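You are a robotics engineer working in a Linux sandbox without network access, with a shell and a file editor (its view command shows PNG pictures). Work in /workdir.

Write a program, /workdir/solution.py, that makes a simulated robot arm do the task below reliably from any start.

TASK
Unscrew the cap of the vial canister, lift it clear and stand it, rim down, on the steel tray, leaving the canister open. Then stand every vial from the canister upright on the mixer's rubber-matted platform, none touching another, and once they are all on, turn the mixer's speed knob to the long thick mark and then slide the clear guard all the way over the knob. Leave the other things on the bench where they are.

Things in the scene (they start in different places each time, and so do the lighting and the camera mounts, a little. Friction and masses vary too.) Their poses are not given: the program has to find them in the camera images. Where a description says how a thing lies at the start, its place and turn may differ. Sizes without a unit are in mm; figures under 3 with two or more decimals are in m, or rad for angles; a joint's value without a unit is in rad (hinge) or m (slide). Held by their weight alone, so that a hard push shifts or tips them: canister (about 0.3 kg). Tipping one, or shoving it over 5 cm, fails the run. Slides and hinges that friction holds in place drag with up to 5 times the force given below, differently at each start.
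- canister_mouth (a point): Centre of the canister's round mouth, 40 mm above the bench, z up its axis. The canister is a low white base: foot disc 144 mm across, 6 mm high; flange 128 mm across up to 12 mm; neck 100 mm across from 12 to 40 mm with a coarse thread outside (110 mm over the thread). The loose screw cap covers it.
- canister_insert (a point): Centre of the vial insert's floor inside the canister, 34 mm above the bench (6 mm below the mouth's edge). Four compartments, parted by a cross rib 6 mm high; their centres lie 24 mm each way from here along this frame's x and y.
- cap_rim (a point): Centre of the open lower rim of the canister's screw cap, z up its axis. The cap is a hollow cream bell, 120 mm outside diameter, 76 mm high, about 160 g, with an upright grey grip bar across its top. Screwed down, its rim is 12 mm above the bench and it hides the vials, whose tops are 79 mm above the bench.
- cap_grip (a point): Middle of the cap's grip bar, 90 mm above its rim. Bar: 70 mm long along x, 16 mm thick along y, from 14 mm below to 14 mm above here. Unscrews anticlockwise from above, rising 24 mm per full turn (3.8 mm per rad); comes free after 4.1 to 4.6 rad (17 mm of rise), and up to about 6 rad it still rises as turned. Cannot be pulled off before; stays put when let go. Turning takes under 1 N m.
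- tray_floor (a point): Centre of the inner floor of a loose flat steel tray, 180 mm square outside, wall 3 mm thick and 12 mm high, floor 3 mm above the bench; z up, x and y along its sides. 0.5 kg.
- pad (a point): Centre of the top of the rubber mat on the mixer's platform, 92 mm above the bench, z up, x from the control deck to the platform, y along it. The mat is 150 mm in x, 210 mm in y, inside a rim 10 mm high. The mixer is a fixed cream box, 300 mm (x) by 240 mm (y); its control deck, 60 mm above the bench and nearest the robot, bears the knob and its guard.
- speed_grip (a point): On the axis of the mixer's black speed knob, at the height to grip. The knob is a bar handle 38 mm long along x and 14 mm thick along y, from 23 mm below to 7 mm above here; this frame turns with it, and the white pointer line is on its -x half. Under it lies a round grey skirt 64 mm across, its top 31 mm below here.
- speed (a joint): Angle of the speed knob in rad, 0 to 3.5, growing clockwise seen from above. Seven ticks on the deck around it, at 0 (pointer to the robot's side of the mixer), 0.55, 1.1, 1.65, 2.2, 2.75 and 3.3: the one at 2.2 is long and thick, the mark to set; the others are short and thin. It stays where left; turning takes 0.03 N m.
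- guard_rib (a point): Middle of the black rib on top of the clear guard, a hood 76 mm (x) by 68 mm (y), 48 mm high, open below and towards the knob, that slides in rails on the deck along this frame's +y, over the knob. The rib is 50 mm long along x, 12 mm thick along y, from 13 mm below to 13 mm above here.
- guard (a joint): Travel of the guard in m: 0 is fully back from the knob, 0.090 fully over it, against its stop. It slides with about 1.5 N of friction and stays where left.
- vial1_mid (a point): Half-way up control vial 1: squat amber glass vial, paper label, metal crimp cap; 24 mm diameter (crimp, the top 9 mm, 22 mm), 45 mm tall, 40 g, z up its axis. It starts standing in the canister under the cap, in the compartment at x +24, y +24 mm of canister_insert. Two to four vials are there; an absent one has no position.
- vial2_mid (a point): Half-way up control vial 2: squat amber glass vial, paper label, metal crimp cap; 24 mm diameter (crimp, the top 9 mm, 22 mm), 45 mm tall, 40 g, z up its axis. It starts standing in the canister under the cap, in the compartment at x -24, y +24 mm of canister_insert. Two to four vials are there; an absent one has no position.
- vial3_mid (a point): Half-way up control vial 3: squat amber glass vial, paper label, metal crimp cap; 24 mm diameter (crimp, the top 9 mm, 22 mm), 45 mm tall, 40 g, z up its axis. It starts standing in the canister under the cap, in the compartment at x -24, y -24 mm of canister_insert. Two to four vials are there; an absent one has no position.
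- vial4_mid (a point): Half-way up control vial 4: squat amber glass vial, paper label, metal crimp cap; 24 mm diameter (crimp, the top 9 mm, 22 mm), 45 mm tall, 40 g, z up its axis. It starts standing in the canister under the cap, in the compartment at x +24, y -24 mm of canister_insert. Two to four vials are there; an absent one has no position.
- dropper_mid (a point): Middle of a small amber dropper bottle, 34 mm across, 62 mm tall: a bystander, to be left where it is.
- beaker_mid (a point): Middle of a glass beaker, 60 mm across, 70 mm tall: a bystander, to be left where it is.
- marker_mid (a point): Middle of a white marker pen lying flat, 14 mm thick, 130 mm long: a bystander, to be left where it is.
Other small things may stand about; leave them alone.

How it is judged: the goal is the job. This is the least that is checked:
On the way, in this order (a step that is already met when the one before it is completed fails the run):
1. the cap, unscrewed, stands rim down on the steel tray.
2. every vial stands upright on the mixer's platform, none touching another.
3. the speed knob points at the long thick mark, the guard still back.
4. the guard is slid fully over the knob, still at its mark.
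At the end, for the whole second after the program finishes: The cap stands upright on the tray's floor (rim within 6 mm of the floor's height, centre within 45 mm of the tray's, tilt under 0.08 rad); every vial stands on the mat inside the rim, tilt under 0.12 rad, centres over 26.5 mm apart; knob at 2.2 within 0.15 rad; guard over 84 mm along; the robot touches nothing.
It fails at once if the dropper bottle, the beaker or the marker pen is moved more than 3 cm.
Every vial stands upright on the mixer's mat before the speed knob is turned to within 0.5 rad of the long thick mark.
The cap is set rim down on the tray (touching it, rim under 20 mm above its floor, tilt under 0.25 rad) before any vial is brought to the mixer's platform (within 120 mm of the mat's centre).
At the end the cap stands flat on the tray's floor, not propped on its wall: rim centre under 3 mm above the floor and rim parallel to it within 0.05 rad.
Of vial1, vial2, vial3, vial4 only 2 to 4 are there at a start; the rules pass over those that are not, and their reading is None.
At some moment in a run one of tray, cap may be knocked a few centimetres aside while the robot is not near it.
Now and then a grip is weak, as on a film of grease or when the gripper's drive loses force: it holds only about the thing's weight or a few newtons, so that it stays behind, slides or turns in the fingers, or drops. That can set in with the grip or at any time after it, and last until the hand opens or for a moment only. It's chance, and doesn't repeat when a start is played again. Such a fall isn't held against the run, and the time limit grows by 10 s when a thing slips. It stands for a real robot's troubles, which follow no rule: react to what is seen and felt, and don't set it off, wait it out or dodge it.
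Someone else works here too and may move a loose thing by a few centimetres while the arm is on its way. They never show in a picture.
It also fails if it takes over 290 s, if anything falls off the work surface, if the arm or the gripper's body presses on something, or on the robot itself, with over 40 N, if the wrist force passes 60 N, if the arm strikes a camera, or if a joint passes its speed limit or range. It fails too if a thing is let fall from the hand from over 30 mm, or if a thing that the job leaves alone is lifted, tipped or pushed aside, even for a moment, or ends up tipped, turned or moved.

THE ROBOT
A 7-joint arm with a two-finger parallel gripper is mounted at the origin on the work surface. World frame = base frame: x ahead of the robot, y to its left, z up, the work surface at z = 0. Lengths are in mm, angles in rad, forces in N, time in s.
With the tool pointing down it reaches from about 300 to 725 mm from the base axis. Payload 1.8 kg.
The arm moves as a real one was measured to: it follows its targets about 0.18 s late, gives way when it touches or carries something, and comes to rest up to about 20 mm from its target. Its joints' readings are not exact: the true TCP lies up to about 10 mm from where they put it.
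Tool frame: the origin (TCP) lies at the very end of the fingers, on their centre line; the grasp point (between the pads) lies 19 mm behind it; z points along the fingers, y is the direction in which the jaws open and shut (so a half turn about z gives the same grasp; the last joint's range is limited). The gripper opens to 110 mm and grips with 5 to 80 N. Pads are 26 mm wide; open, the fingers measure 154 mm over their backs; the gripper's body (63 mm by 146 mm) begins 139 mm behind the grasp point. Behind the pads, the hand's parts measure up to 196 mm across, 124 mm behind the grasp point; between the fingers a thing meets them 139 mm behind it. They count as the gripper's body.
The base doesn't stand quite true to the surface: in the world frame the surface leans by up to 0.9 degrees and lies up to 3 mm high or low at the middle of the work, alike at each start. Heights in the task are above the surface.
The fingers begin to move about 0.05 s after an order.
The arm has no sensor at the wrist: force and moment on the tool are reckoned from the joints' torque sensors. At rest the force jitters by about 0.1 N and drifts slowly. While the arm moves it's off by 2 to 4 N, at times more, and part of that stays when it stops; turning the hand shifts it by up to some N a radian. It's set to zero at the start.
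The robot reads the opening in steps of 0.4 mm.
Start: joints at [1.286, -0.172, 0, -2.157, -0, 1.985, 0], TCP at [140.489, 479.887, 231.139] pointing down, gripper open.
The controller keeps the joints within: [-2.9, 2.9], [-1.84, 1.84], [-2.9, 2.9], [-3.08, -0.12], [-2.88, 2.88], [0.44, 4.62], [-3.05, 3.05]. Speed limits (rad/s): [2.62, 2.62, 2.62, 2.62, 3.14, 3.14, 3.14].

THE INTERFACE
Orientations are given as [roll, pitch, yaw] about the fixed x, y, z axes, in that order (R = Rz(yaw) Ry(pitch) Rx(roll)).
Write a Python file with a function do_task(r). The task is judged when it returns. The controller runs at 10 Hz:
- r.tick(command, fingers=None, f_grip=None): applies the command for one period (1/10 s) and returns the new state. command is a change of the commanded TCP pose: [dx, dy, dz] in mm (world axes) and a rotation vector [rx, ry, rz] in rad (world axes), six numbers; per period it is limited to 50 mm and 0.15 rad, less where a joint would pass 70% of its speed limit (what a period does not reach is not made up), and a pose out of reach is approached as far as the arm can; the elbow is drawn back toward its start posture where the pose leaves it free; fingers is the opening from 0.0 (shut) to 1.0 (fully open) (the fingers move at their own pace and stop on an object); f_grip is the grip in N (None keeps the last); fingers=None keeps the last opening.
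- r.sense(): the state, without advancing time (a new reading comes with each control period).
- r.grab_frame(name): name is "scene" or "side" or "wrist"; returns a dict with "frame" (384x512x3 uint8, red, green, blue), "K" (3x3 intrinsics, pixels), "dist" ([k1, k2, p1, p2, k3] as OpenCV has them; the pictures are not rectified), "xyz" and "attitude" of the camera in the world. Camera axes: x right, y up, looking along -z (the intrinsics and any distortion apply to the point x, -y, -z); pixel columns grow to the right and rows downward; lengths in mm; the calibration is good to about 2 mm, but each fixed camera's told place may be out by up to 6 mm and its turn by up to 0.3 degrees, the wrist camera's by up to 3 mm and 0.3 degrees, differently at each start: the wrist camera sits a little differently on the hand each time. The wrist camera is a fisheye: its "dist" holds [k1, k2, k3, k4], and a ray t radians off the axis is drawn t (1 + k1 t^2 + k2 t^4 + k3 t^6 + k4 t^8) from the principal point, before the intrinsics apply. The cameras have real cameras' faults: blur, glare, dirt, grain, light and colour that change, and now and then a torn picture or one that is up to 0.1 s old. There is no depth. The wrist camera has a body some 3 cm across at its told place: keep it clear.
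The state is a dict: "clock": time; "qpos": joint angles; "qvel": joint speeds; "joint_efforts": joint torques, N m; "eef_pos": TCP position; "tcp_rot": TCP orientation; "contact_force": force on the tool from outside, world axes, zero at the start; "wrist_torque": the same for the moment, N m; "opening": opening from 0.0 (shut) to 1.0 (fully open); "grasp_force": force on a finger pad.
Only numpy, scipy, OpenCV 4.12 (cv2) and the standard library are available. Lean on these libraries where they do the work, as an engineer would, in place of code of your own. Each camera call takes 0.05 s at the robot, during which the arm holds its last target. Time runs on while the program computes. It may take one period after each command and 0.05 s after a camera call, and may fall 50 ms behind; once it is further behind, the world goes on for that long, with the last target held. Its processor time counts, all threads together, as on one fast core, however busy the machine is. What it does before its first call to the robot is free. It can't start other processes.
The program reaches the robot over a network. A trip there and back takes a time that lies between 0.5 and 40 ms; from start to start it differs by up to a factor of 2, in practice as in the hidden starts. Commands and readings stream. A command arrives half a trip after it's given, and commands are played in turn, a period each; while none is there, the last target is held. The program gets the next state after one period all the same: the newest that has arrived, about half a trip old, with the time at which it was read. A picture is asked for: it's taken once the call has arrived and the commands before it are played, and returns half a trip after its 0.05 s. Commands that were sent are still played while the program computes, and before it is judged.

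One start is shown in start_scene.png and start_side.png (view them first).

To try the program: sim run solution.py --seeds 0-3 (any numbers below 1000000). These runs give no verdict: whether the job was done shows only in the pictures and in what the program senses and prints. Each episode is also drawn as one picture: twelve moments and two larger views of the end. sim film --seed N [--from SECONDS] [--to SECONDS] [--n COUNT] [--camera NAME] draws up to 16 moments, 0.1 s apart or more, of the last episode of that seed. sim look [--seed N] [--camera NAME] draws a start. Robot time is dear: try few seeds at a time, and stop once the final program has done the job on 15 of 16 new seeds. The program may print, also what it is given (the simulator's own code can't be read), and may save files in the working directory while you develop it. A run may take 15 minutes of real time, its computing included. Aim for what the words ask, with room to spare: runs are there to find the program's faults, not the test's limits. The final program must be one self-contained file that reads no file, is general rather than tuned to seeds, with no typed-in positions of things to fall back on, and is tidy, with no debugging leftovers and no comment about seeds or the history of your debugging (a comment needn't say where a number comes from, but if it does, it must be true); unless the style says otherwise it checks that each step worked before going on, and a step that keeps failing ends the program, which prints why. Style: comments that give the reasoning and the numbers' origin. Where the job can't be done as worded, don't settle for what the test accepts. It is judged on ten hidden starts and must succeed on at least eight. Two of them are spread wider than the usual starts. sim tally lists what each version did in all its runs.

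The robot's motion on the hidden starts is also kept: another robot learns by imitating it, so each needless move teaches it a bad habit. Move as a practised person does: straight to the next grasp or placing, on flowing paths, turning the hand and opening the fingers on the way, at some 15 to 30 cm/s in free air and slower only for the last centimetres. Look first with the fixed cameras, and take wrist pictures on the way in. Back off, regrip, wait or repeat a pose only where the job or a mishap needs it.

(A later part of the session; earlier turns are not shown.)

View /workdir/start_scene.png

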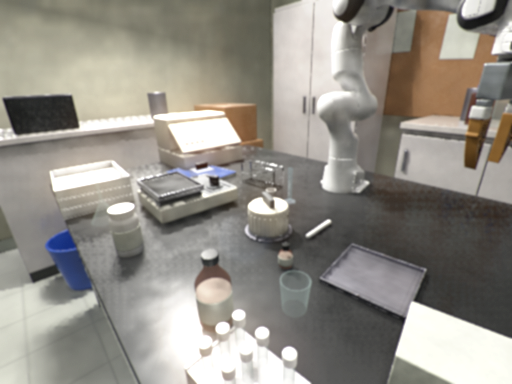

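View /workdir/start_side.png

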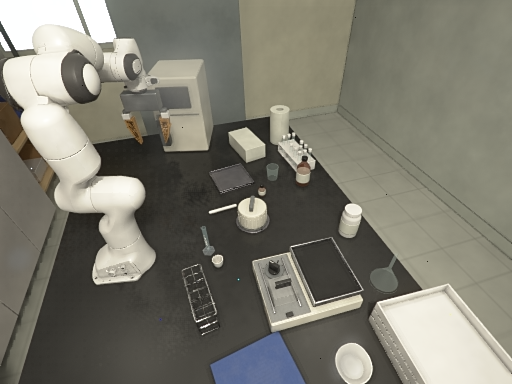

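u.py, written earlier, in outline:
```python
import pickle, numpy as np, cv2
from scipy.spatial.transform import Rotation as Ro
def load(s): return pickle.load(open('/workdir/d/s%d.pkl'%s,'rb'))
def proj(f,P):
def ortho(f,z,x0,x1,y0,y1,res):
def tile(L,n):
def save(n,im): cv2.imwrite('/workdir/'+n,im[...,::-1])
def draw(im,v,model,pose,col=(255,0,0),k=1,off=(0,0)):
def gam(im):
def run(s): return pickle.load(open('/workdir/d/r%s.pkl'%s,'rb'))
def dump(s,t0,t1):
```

```bash
cd /workdir; python3 -c "
from u import *
dump(1,2.9,5.5);print();dump(1,9.8,12);print();dump(1,55.2,64.7)
show(2,sel=(21,53),pr=False);show(3,'b.png',sel=(14,40))"
```

View /workdir/a.png

View /workdir/b.png

View /workdir/pics/film_43_1.png

```text
2.98 [375.3 367.8 122.1] [-0.01 -0.01 -0.01] F [-3.9  0.7  0.9] Mz -0.03 gap 56.1/56 gf 0.0
3.08 [376.5 369.1 113.6] [-0.01 -0.01 -0.02] F [-3.7  1.1  1.1] Mz 0.00 gap 56.1/56 gf 0.0
3.17 [376.9 369.8 106.1] [-0.01 -0.01 -0.02] F [-2.8  0.9  0.4] Mz -0.01 gap 56.1/56 gf 0.0
3.27 [376.8 370.2 101.3] [-0.01 -0.   -0.02] F [-2.9  0.8 -0.1] Mz -0.02 gap 56.1/56 gf 0.0
3.38 [376.5 370.3  99.5] [-0.01 -0.   -0.02] F [-3.8  1.2  0.2] Mz 0.01 gap 56.1/56 gf 0.0
3.48 [376.3 370.5  99.4] [-0.01 -0.   -0.02] F [-3.6  1.   0.9] Mz 0.00 gap 56.1/56 gf 0.0
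3.58 [376.3 370.8  99.4] [-0.01 -0.   -0.03] F [-3.   1.4  0.5] Mz 0.06 gap 56.1/56 gf 0.0
3.67 [376.2 371.   99.3] [-0.01 -0.   -0.03] F [-3.2  1.2  0.3] Mz 0.04 gap 56.1/56 gf 0.0
3.77 [376.  371.1  99. ] [-0.01  0.   -0.03] F [-3.2  1.8 -0.3] Mz 0.07 gap 52.9/0 gf 0.0
3.88 [375.8 371.1  98.5] [-0.01  0.   -0.03] F [-3.4  2.  -0.3] Mz 0.06 gap 20.7/0 gf 0.0
3.98 [375.7 370.9  98.2] [-0.01  0.   -0.03] F [-3.2  1.7  0.3] Mz 0.06 gap 15.4/0 gf 6.0
4.08 [375.7 370.9  98.2] [-0.    0.   -0.03] F [-3.2  1.9  0.1] Mz 0.07 gap 15.4/0 gf 6.0
4.17 [375.6 370.9  98.2] [-0.    0.   -0.03] F [-3.   1.9  0.2] Mz 0.07 gap 15.4/0 gf 6.0
4.28 [375.1 370.8  98.3] [-0.    0.   -0.02] F [-3.3  1.7 -0.2] Mz 0.04 gap 15.4/0 gf 6.0
4.38 [374.4 370.5  98.4] [-0.    0.    0.02] F [-3.7  1.3 -1.5] Mz 0.01 gap 15.4/0 gf 6.0
4.47 [374.1 369.9  98.9] [-0.    0.    0.08] F [-3.1 -0.3 -1.8] Mz -0.08 gap 15.4/0 gf 6.0
4.58 [374.  369.4  99.6] [-0.    0.    0.18] F [-1.4  1.  -2.2] Mz 0.04 gap 15.4/0 gf 6.0
4.67 [373.5 369.   99.8] [-0.   0.   0.3] F [-2.2  1.  -2.7] Mz 0.07 gap 15.4/0 gf 6.0
4.78 [372.7 368.6  99.9] [0.   0.   0.43] F [-1.7  1.1 -1.9] Mz 0.07 gap 15.4/0 gf 6.0
4.88 [372.  368.4  99.9] [0.   0.   0.56] F [-1.  -0.2 -2.5] Mz -0.02 gap 15.4/0 gf 6.0
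4.97 [371.5 368.2  99.9] [0.  0.  0.7] F [-0.9 -0.3 -3.5] Mz -0.00 gap 15.4/0 gf 6.0
5.08 [371.2 368.1  99.9] [0.   0.   0.83] F [-1.1 -0.1 -3.7] Mz 0.01 gap 15.4/0 gf 6.0
5.17 [371.  368.   99.9] [0.   0.   0.97] F [-0.6  0.6 -3.1] Mz 0.06 gap 15.4/0 gf 6.0
5.28 [371.  368.   99.9] [0.  0.  1.1] F [ 0.5  0.6 -3.7] Mz -0.01 gap 15.4/0 gf 6.0
5.38 [371.  367.9  99.9] [0.   0.   1.23] F [ 0.3  0.4 -3. ] Mz -0.04 gap 15.4/0 gf 6.0
5.47 [371.  367.9  99.9] [ 0.   -0.    1.37] F [ 0.5  0.5 -3.8] Mz -0.06 gap 15.4/0 gf 6.0

9.88 [372.7 369.1 100.7] [-0.   -0.    0.86] F [-1.8  0.3 -0.9] Mz 0.09 gap 99.9/100 gf 0.0
9.97 [372.7 369.1 100.7] [-0.   -0.    0.73] F [-1.7 -0.4 -0.9] Mz 0.01 gap 99.9/100 gf 0.0
10.07 [372.7 369.  100.7] [-0.   -0.    0.63] F [-0.8 -0.4  0.4] Mz 0.00 gap 99.9/100 gf 0.0
10.18 [372.7 369.  100.7] [-0.   -0.    0.56] F [-0.4 -0.2  0.5] Mz -0.02 gap 99.9/100 gf 0.0
10.28 [372.7 369.  100.7] [-0.   -0.    0.52] F [-1.4 -0.5 -0.4] Mz -0.01 gap 99.9/100 gf 0.0
10.38 [372.7 369.  100.7] [-0.  -0.   0.5] F [-1.4 -0.3  0. ] Mz 0.00 gap 97.1/0 gf 0.0
10.47 [372.7 369.  100.7] [-0.  -0.   0.5] F [-1.2  0.2  0.3] Mz 0.04 gap 64.8/0 gf 0.0
10.57 [372.8 369.1 100.8] [-0.   -0.    0.49] F [-1.4  0.3  0.2] Mz 0.06 gap 23.8/0 gf 0.0
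10.68 [372.8 369.1 100.8] [-0.   -0.    0.48] F [-1.2  0.1 -0.8] Mz 0.03 gap 15.4/0 gf 5.9
10.78 [372.8 369.1 100.8] [-0.   -0.    0.48] F [-1.1 -0.1 -0.7] Mz 0.02 gap 15.4/0 gf 5.9
10.88 [372.8 369.1 100.8] [-0.   -0.    0.48] F [-0.7  0.2 -0.7] Mz 0.04 gap 15.4/0 gf 5.9
10.97 [372.9 369.2 100.9] [-0.   -0.    0.48] F [-0.6  0.1 -0.8] Mz 0.02 gap 15.4/0 gf 5.9
11.07 [373.2 369.2 101.1] [-0.   -0.01  0.49] F [-0.8  0.4 -1.3] Mz 0.06 gap 15.4/0 gf 5.9
11.18 [373.7 369.6 101.6] [-0.   -0.01  0.55] F [-1.4 -0.2 -0.6] Mz 0.03 gap 15.4/0 gf 5.9
11.28 [374.4 370.3 102.4] [-0.   -0.01  0.65] F [-2.2 -1.2 -1.6] Mz -0.03 gap 15.4/0 gf 5.9
11.38 [374.8 370.8 102.9] [-0.   -0.01  0.77] F [-0.7 -0.1 -1.5] Mz 0.02 gap 15.4/0 gf 5.9
11.47 [374.7 370.8 103. ] [-0.   -0.01  0.9 ] F [-0.3 -1.7 -1.4] Mz -0.08 gap 15.4/0 gf 5.9
11.57 [374.5 370.7 103.3] [-0.   -0.01  1.03] F [-0.4 -0.6 -2.2] Mz -0.01 gap 15.4/0 gf 5.9
11.68 [374.4 370.5 103.7] [-0.   -0.    1.16] F [-0.4 -0.7 -2.4] Mz 0.01 gap 15.4/0 gf 5.9
11.78 [374.4 370.3 104.2] [-0.  -0.   1.3] F [-0.7  0.  -2.6] Mz 0.04 gap 15.4/0 gf 5.9
11.88 [374.5 370.2 104.7] [-0.   -0.    1.43] F [ 0.9 -0.  -2.2] Mz -0.09 gap 15.4/0 gf 5.9
11.97 [374.5 370.  105.1] [-0.   -0.    1.57] F [ 0.8  0.7 -0.9] Mz -0.08 gap 15.4/0 gf 5.9

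55.30 [ 444.4 -226.   145.2] [ 0.    0.   -0.72] F [-4.4  2.1 -0.2] Mz -0.21 gap 39.9/40 gf 0.0
55.40 [ 443.1 -225.3  141.9] [ 0.    0.   -0.78] F [-3.7  2.7  0.4] Mz -0.17 gap 39.9/40 gf 0.0
55.50 [ 442.2 -225.2  138.4] [ 0.   -0.   -0.85] F [-3.7  3.   0.3] Mz -0.18 gap 39.9/40 gf 0.0
55.60 [ 440.9 -224.9  133.6] [ 0.   -0.   -0.89] F [-3.8  3.7  0.3] Mz -0.18 gap 39.9/40 gf 0.0
55.70 [ 439.4 -224.3  127.3] [ 0.01 -0.01 -0.9 ] F [-4.1  3.3  1.7] Mz -0.21 gap 39.9/40 gf 0.0
55.80 [ 438.1 -223.8  119.5] [ 0.   -0.01 -0.9 ] F [-4.8  2.7  0.9] Mz -0.26 gap 39.9/40 gf 0.0
55.90 [ 437.4 -223.2  111.4] [ 0.   -0.01 -0.9 ] F [-5.   3.9 -0.1] Mz -0.26 gap 39.9/40 gf 0.0
56.00 [ 437.3 -222.6  104.7] [-0.   -0.01 -0.9 ] F [-3.6  2.8  0.7] Mz -0.18 gap 39.9/40 gf 0.0
56.10 [ 437.6 -222.4  100.2] [-0.   -0.   -0.89] F [-4.2  3.7  0.7] Mz -0.21 gap 39.9/40 gf 0.0
56.20 [ 437.4 -222.6   97.9] [-0.   -0.   -0.89] F [-4.7  4.5  0.7] Mz -0.24 gap 39.9/40 gf 0.0
56.30 [ 437.2 -222.9   97.2] [-0.   -0.   -0.89] F [-4.6  4.1  0.9] Mz -0.21 gap 39.9/40 gf 0.0
56.40 [ 437.1 -223.4   97.2] [-0.   -0.   -0.88] F [-4.5  3.6  0.6] Mz -0.22 gap 39.9/40 gf 0.0
56.50 [ 437.  -223.9   97.3] [-0.   -0.   -0.88] F [-4.   3.3  0.3] Mz -0.17 gap 39.9/40 gf 0.0
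56.60 [ 437.  -224.3   97.3] [-0.   -0.   -0.88] F [-3.7  3.   0. ] Mz -0.17 gap 37.1/0 gf 0.0
56.70 [ 441.6 -220.4   97.6] [ 0.01 -0.01 -0.87] F [-13.1  -6.2   3.8] Mz -0.22 gap 12.3/0 gf 19.8
56.80 [ 441.1 -221.3   97.4] [ 0.   -0.01 -0.87] F [-6.3  6.2  3.2] Mz -0.33 gap 12.3/0 gf 20.0
56.90 [ 441.1 -221.3   97.4] [ 0.   -0.01 -0.87] F [-6.4  6.2  3.6] Mz -0.34 gap 12.3/0 gf 20.0
57.00 [ 441.1 -221.4   97.4] [ 0.   -0.01 -0.87] F [-5.9  7.2  3.5] Mz -0.35 gap 12.3/0 gf 20.0
57.10 [ 441.1 -221.4   97.4] [ 0.   -0.01 -0.88] F [-5.3  7.8  3. ] Mz -0.12 gap 11.9/0 gf 20.0
57.20 [ 441.1 -221.3   97.4] [ 0.   -0.01 -0.94] F [-5.2  7.5  2.7] Mz -0.15 gap 11.9/0 gf 20.0
57.30 [ 441.2 -221.2   97.4] [ 0.   -0.01 -1.03] F [-3.7  7.3  2.1] Mz -0.11 gap 12.3/0 gf 20.0
57.40 [ 441.3 -221.1   97.5] [ 0.   -0.01 -1.14] F [-4.1  7.6  1.8] Mz -0.22 gap 12.3/0 gf 20.0
57.50 [ 441.4 -221.    97.5] [ 0.   -0.01 -1.27] F [-4.3  8.3  1.6] Mz -0.32 gap 11.9/0 gf 20.0
57.60 [ 441.6 -221.    97.5] [ 0.   -0.01 -1.39] F [-2.9  8.   1.9] Mz -0.25 gap 11.9/0 gf 20.0
57.70 [ 441.8 -221.    97.5] [ 0.01 -0.01 -1.52] F [-3.1  8.   1.4] Mz -0.31 gap 11.9/0 gf 20.0
57.80 [ 442.  -221.    97.5] [ 0.01 -0.01 -1.65] F [-2.   8.9  1.1] Mz -0.29 gap 11.9/0 gf 20.0
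57.90 [ 442.1 -221.    97.5] [ 0.01 -0.   -1.78] F [-2.9  9.9  1.2] Mz -0.45 gap 12.3/0 gf 20.0
58.00 [ 442.3 -221.    97.5] [ 0.01 -0.   -1.9 ] F [-2.5  8.7  1.1] Mz -0.40 gap 12.3/0 gf 20.0
58.10 [ 442.4 -221.1   97.5] [ 0.01 -0.   -2.  ] F [-1.7  8.4  1.9] Mz -0.37 gap 12.3/0 gf 20.0
58.20 [ 442.5 -221.1   97.5] [ 0.01 -0.   -2.07] F [-1.9  9.6  1. ] Mz -0.46 gap 12.3/0 gf 20.0
58.30 [ 442.5 -221.2   97.5] [ 0.01 -0.   -2.1 ] F [-1.2 10.5  0.6] Mz -0.50 gap 12.3/0 gf 20.0
58.40 [ 442.6 -221.2   97.5] [ 0.01 -0.   -2.12] F [-1.3 10.5  0.4] Mz -0.49 gap 12.3/0 gf 20.0
58.50 [ 442.6 -221.2   97.5] [ 0.01 -0.   -2.13] F [-1.3 10.3  0.4] Mz -0.47 gap 11.9/0 gf 20.0
58.60 [ 442.6 -221.2   97.5] [ 0.01 -0.   -2.14] F [-2.   7.4 -0.1] Mz -0.54 gap 15.1/40 gf 0.0
58.70 [ 441.1 -223.7   97. ] [ 0.01 -0.   -2.15] F [-1.3  6.1 -0.2] Mz -0.47 gap 36.1/40 gf 0.0
58.80 [ 439.1 -226.8   96.2] [ 0.01 -0.   -2.16] F [-1.5  6.  -1.1] Mz -0.47 gap 39.6/40 gf 0.0
58.90 [ 438.5 -228.7   96.3] [ 0.01 -0.   -2.16] F [-2.2  6.2 -0.9] Mz -0.51 gap 39.9/40 gf 0.0
59.00 [ 441.4 -230.4   99. ] [ 0.01 -0.   -2.16] F [-3.3  6.9 -1.8] Mz -0.60 gap 39.9/40 gf 0.0
59.10 [ 444.5 -231.8  106.2] [ 0.01 -0.   -2.17] F [-2.6  5.4 -2.6] Mz -0.50 gap 39.9/40 gf 0.0
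59.20 [ 446.7 -232.8  120.5] [ 0.01 -0.   -2.18] F [-2.6  5.7 -2.1] Mz -0.52 gap 39.9/40 gf 0.0
59.30 [ 448.6 -234.8  140.1] [ 0.01 -0.   -2.21] F [-1.5  4.8 -1.1] Mz -0.40 gap 39.9/40 gf 0.0
59.40 [ 449.4 -239.4  159. ] [ 0.01  0.   -2.27] F [-0.3  7.4  0.6] Mz -0.49 gap 39.9/40 gf 0.0
59.50 [ 448.9 -247.1  171.7] [ 0.02  0.   -2.37] F [-1.1  6.   1.6] Mz -0.44 gap 39.9/40 gf 0.0
59.60 [ 446.9 -257.5  177. ] [ 0.02  0.01 -2.49] F [-1.5  7.8 -0.5] Mz -0.62 gap 39.9/40 gf 0.0
59.70 [ 443.5 -268.7  178.3] [ 0.02  0.01 -2.62] F [-1.1  6.4  0.6] Mz -0.51 gap 39.9/40 gf 0.0
59.88 [ 439.8 -289.4  177.2] [ 0.01  0.01 -2.83] F [0.2 5.  0.5] Mz -0.51 gap 39.9/40 gf 0.0
59.98 [ 439.5 -297.8  175.6] [ 0.01  0.01 -2.9 ] F [-0.2  6.1  0.1] Mz -0.52 gap 39.9/40 gf 0.0
60.08 [ 440.2 -304.6  174. ] [ 0.01  0.   -2.98] F [-1.3  6.3 -0.2] Mz -0.52 gap 39.9/40 gf 0.0
60.25 [ 442.7 -313.1  170.7] [ 0.01 -0.   -3.07] F [-0.6  5.2  0.5] Mz -0.46 gap 39.9/40 gf 0.0
60.35 [ 443.8 -314.8  168.4] [ 0.   -0.   -3.09] F [0.5 4.6 0.7] Mz -0.40 gap 39.9/40 gf 0.0
60.45 [ 443.5 -314.7  165. ] [ 0.   -0.01 -3.09] F [-0.5  4.3  1. ] Mz -0.37 gap 39.9/40 gf 0.0
60.55 [ 442.3 -313.9  160.5] [-0.   -0.02 -3.09] F [-0.2  5.1  0.4] Mz -0.41 gap 39.9/40 gf 0.0
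60.65 [ 440.9 -313.   154.8] [-0.01 -0.02 -3.09] F [1.2 5.6 0.8] Mz -0.46 gap 39.9/40 gf 0.0
60.75 [ 441.1 -313.3  148. ] [-0.01 -0.03 -3.09] F [-0.3  5.4  1.6] Mz -0.43 gap 39.9/40 gf 0.0
60.85 [ 442.6 -314.5  140.4] [-0.01 -0.03 -3.09] F [ 0.4  5.7 -0.1] Mz -0.48 gap 39.9/40 gf 0.0
60.95 [ 444.  -315.3  133.6] [-0.01 -0.03 -3.09] F [0.3 6.  0.6] Mz -0.50 gap 39.9/40 gf 0.0
61.05 [ 445.2 -315.3  129. ] [-0.01 -0.03 -3.09] F [0.  5.2 0.5] Mz -0.44 gap 39.9/40 gf 0.0
61.15 [ 446.3 -315.1  127.2] [-0.01 -0.02 -3.09] F [-0.8  5.   0.8] Mz -0.39 gap 37.1/0 gf 0.0
61.25 [ 447.4 -312.2  126.4] [-0.01 -0.02 -3.1 ] F [-6.   3.5  9.5] Mz -0.35 gap 10.5/0 gf 24.9
61.35 [ 447.1 -312.3  126.6] [-0.01 -0.02 -3.1 ] F [-1.3  5.7  0.3] Mz -0.43 gap 10.5/0 gf 24.9
61.45 [ 447.2 -312.3  126.6] [-0.01 -0.02 -3.1 ] F [-2.1  5.9  2.5] Mz -0.40 gap 10.5/0 gf 25.0
61.55 [ 447.2 -312.2  126.6] [-0.01 -0.01 -3.1 ] F [-2.4  4.7  2.4] Mz -0.37 gap 10.5/0 gf 24.9
61.65 [ 447.3 -312.   126.6] [-0.01 -0.01 -3.1 ] F [-2.8  2.8  2.6] Mz -0.43 gap 10.2/0 gf 24.9
61.75 [ 447.4 -311.6  126.6] [-0.   -0.01 -3.1 ] F [-3.1 -0.6  2.3] Mz -0.36 gap 10.2/0 gf 25.0
61.85 [ 447.4 -308.8  126.6] [-0.  -0.  -3.1] F [-2.3 -1.9  3.1] Mz -0.28 gap 10.2/0 gf 25.0
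61.95 [ 447.  -300.7  126.5] [-0.  -0.  -3.1] F [-3.4 -1.   2. ] Mz -0.34 gap 10.2/0 gf 25.0
62.05 [ 446.4 -289.2  126.4] [-0.  -0.  -3.1] F [-3.  -0.8  2.2] Mz -0.34 gap 10.2/0 gf 25.0
62.15 [ 445.7 -276.1  126.2] [-0.  -0.  -3.1] F [-2.7 -0.4  1.3] Mz -0.33 gap 10.2/0 gf 25.0
62.25 [ 445.  -263.   126.1] [-0.   -0.01 -3.1 ] F [-2.9 -0.3  0.9] Mz -0.34 gap 10.2/0 gf 25.0
62.35 [ 444.3 -251.5  125.9] [-0.   -0.01 -3.1 ] F [-2.5  0.5  0.4] Mz -0.37 gap 10.2/0 gf 25.0
62.45 [ 443.8 -242.5  125.8] [-0.   -0.01 -3.1 ] F [-1.8  0.4  0.7] Mz -0.36 gap 10.2/0 gf 25.0
62.55 [ 443.5 -236.1  125.8] [-0.  -0.  -3.1] F [-1.8 -0.2  1.1] Mz -0.30 gap 10.2/0 gf 25.0
62.65 [ 443.3 -232.1  125.7] [ 0.  -0.  -3.1] F [-1.1  0.5  0.2] Mz -0.40 gap 10.2/0 gf 25.0
62.75 [ 443.1 -229.2  125.7] [ 0.  -0.  -3.1] F [-0.6 -0.7 -0.2] Mz -0.32 gap 10.2/0 gf 25.0
62.85 [ 443.  -226.3  125.7] [ 0.  -0.  -3.1] F [-0.1 -1.3 -0. ] Mz -0.27 gap 10.2/0 gf 25.0
62.95 [ 442.8 -223.2  125.6] [ 0.  -0.  -3.1] F [-0.7 -0.1 -0.5] Mz -0.36 gap 10.2/0 gf 25.0
63.05 [ 442.7 -221.3  125.6] [ 0.  -0.  -3.1] F [-0.5 -2.9 -0.3] Mz -0.32 gap 10.2/0 gf 25.0
63.15 [ 442.8 -221.2  125.6] [ 0.01 -0.   -3.1 ] F [-0.8 -4.1 -1.3] Mz -0.33 gap 10.2/0 gf 25.0
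63.25 [ 442.8 -221.1  125.6] [ 0.01  0.   -3.1 ] F [-0.2 -5.3 -1.6] Mz -0.33 gap 10.2/0 gf 25.0
63.35 [ 442.8 -221.   125.7] [ 0.01  0.   -3.1 ] F [-0.3 -7.  -2.1] Mz -0.31 gap 10.2/0 gf 25.0
63.45 [ 442.6 -221.8  125.7] [ 0.02  0.   -3.11] F [ 2.9  4.4 -0.5] Mz -0.34 gap 10.2/0 gf 25.0
63.55 [ 442.6 -221.8  125.7] [ 0.01  0.   -3.11] F [ 2.   4.1 -0.6] Mz -0.38 gap 13.0/40 gf 0.0
63.65 [ 442.6 -221.8  125.7] [ 0.01  0.   -3.11] F [ 1.4  4.6 -0.9] Mz -0.39 gap 35.4/40 gf 0.0
63.75 [ 442.6 -221.8  125.7] [ 0.01  0.   -3.11] F [ 1.7  4.3 -0.7] Mz -0.39 gap 39.6/40 gf 0.0
63.85 [ 442.6 -221.9  125.7] [ 0.01  0.   -3.11] F [ 1.6  4.8 -0.8] Mz -0.42 gap 39.9/40 gf 0.0
63.95 [ 444.  -222.7  127.1] [ 0.01  0.01 -3.11] F [-0.1  5.6 -1.3] Mz -0.44 gap 39.9/40 gf 0.0
64.05 [ 446.6 -224.2  133. ] [ 0.02  0.01 -3.11] F [ 0.8  4.7 -2.6] Mz -0.38 gap 39.9/40 gf 0.0
64.15 [ 447.8 -225.1  145.6] [ 0.01  0.01 -3.11] F [-0.   5.7 -1. ] Mz -0.47 gap 39.9/40 gf 0.0
64.25 [ 448.7 -225.6  162.9] [ 0.01  0.01 -3.11] F [ 0.8  4.9 -0.5] Mz -0.42 gap 39.9/40 gf 0.0
64.35 [ 449.2 -225.6  179.3] [ 0.01  0.01 -3.11] F [-0.1  4.3  1.5] Mz -0.35 gap 39.9/40 gf 0.0
64.45 [ 448.8 -224.9  190. ] [ 0.01  0.01 -3.11] F [1.5 5.4 2.1] Mz -0.47 gap 39.9/40 gf 0.0
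64.55 [ 447.6 -224.   193.8] [ 0.01  0.02 -3.11] F [0.2 5.3 1. ] Mz -0.42 gap 39.9/40 gf 0.0
64.65 [ 446.3 -223.1  193.8] [ 0.01  0.01 -3.11] F [ 0.7  5.7 -0.2] Mz -0.47 gap 39.9/40 gf 0.0
15.7 [460.  92. 213.]  tray [465.    73.12   4.     0.8 ] 0.06
16.1 [460.  36. 212.]  tray [464.    32.12   4.     1.02] 0.31
16.7 [462.  30. 180.]  tray [463.5   33.12   4.     1.02] 0.35
17.1 [460.  33. 131.]  tray [462.5   34.75   4.     1.02] 0.40
20.1 [455. 372. 166.]  base [464.25 448.12   4.     0.66] 0.44 top [495.2 453.6] 0.65 top [466.8 415.1] 0.67 top [456.8 482.6] 0.70 top [497.8 415.6] 0.33 top [468.2 460.6] 0.30 top [446.8 458.1] 0.28
20.6 [459. 434. 144.]  base [461.25 448.38   4.     0.66] 0.47 top [464.2 415.4] 0.72 top [492.8 453.4] 0.73 top [496.8 422.9] 0.33 top [454.8 483.4] 0.46 top [419.8 436.4] 0.26 top [491.2 476.4] 0.22
20.9 [469. 420. 111.]  base [461.   448.62   4.     0.66] 0.42 top [464.5 416.1] 0.75 top [493.  453.6] 0.73 top [499.  423.1] 0.34 top [424.  436.6] 0.25 top [469.  479.6] 0.31 top [488.5 440.1] 0.28
25.8 [ 594. -248.  166.]  mixer [ 598.  -272.5   -5.    -0.1] 0.21
29.9 [470. 373. 166.]  base [464.   448.38   4.     0.66] 0.40 top [495.  453.4] 0.64 top [456.5 482.4] 0.71 top [499.  414.9] 0.31 top [473.5 463.4] 0.25 top [448.5 455.9] 0.29 top [462.  424.9] 0.22
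30.4 [459. 451. 146.]  base [461.   448.38   4.     0.66] 0.46 top [492.5 453.9] 0.69 top [496.  425.9] 0.32 top [454.  482.4] 0.43 top [448.  467.4] 0.33 top [462.  451.9] 0.23 top [502.5 409.9] 0.29
30.8 [460. 466. 107.]  base [459.75 448.12   4.     0.66] 0.41 top [491.8 453.1] 0.73 top [452.8 482.6] 0.68 top [421.8 449.1] 0.25 top [496.8 430.1] 0.29 top [463.2 456.1] 0.24 top [476.2 464.1] 0.26
31.2 [481. 457. 102.]  base [459.25 448.88   4.     0.66] 0.38 top [491.2 453.9] 0.77 top [500.8 429.9] 0.36 top [482.8 441.4] 0.29 top [462.2 469.4] 0.28 top [467.2 454.9] 0.20 top [443.2 471.9] 0.26
31.6 [470. 472. 102.]  base [459.   448.62   4.     0.66] 0.36 top [491.5 453.1] 0.70 top [453.  482.6] 0.59 top [499.  431.6] 0.33 top [423.5 450.1] 0.23 top [477.  489.6] 0.27 top [464.5 473.1] 0.24
32.0 [483. 463. 102.]  base [458.75 448.88   4.     0.66] 0.36 top [491.2 453.9] 0.73 top [462.8 469.9] 0.26 top [436.2 458.9] 0.34 top [425.8 448.9] 0.26 top [476.2 447.9] 0.23 top [493.2 481.9] 0.22
32.3 [472. 476. 103.]  base [458.5  448.62   4.     0.66] 0.34 top [491.5 453.1] 0.55 top [452.5 482.6] 0.65 top [499.  431.6] 0.34 top [423.5 449.6] 0.29 top [487.5 477.6] 0.28 top [465.  457.6] 0.22
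32.7 [482. 466. 104.]  base [458.75 448.88   4.     0.66] 0.37 top [491.2 453.4] 0.68 top [452.2 481.9] 0.44 top [500.2 430.9] 0.38 top [425.2 448.9] 0.25 top [448.8 467.4] 0.29 top [492.8 482.4] 0.26
33.1 [469. 475. 104.]  base [459.   448.12   4.     0.66] 0.35 top [491.  453.1] 0.68 top [453.  482.6] 0.61 top [499.  431.1] 0.38 top [460.  469.1] 0.29 top [424.  449.1] 0.31 top [492.  482.6] 0.24
33.5 [479. 464. 104.]  base [459.   448.62   4.     0.66] 0.38 top [491.  454.1] 0.72 top [499.  430.1] 0.35 top [452.5 482.1] 0.35 top [425.  448.1] 0.25 top [488.5 476.1] 0.29 top [436.  463.1] 0.25
33.9 [467. 473. 104.]  base [459.25 448.38   4.     0.66] 0.36 top [491.2 452.9] 0.68 top [452.8 482.4] 0.62 top [498.2 430.9] 0.31 top [459.2 469.4] 0.30 top [423.2 448.9] 0.29 top [497.2 413.9] 0.25
34.3 [476. 464. 104.]  base [459.   448.62   4.     0.66] 0.37 top [491.  454.1] 0.71 top [499.5 430.1] 0.37 top [424.5 448.6] 0.26 top [455.5 467.6] 0.25 top [441.5 472.6] 0.29 top [428.5 431.6] 0.19
36.6 [489. 454. 228.]
```

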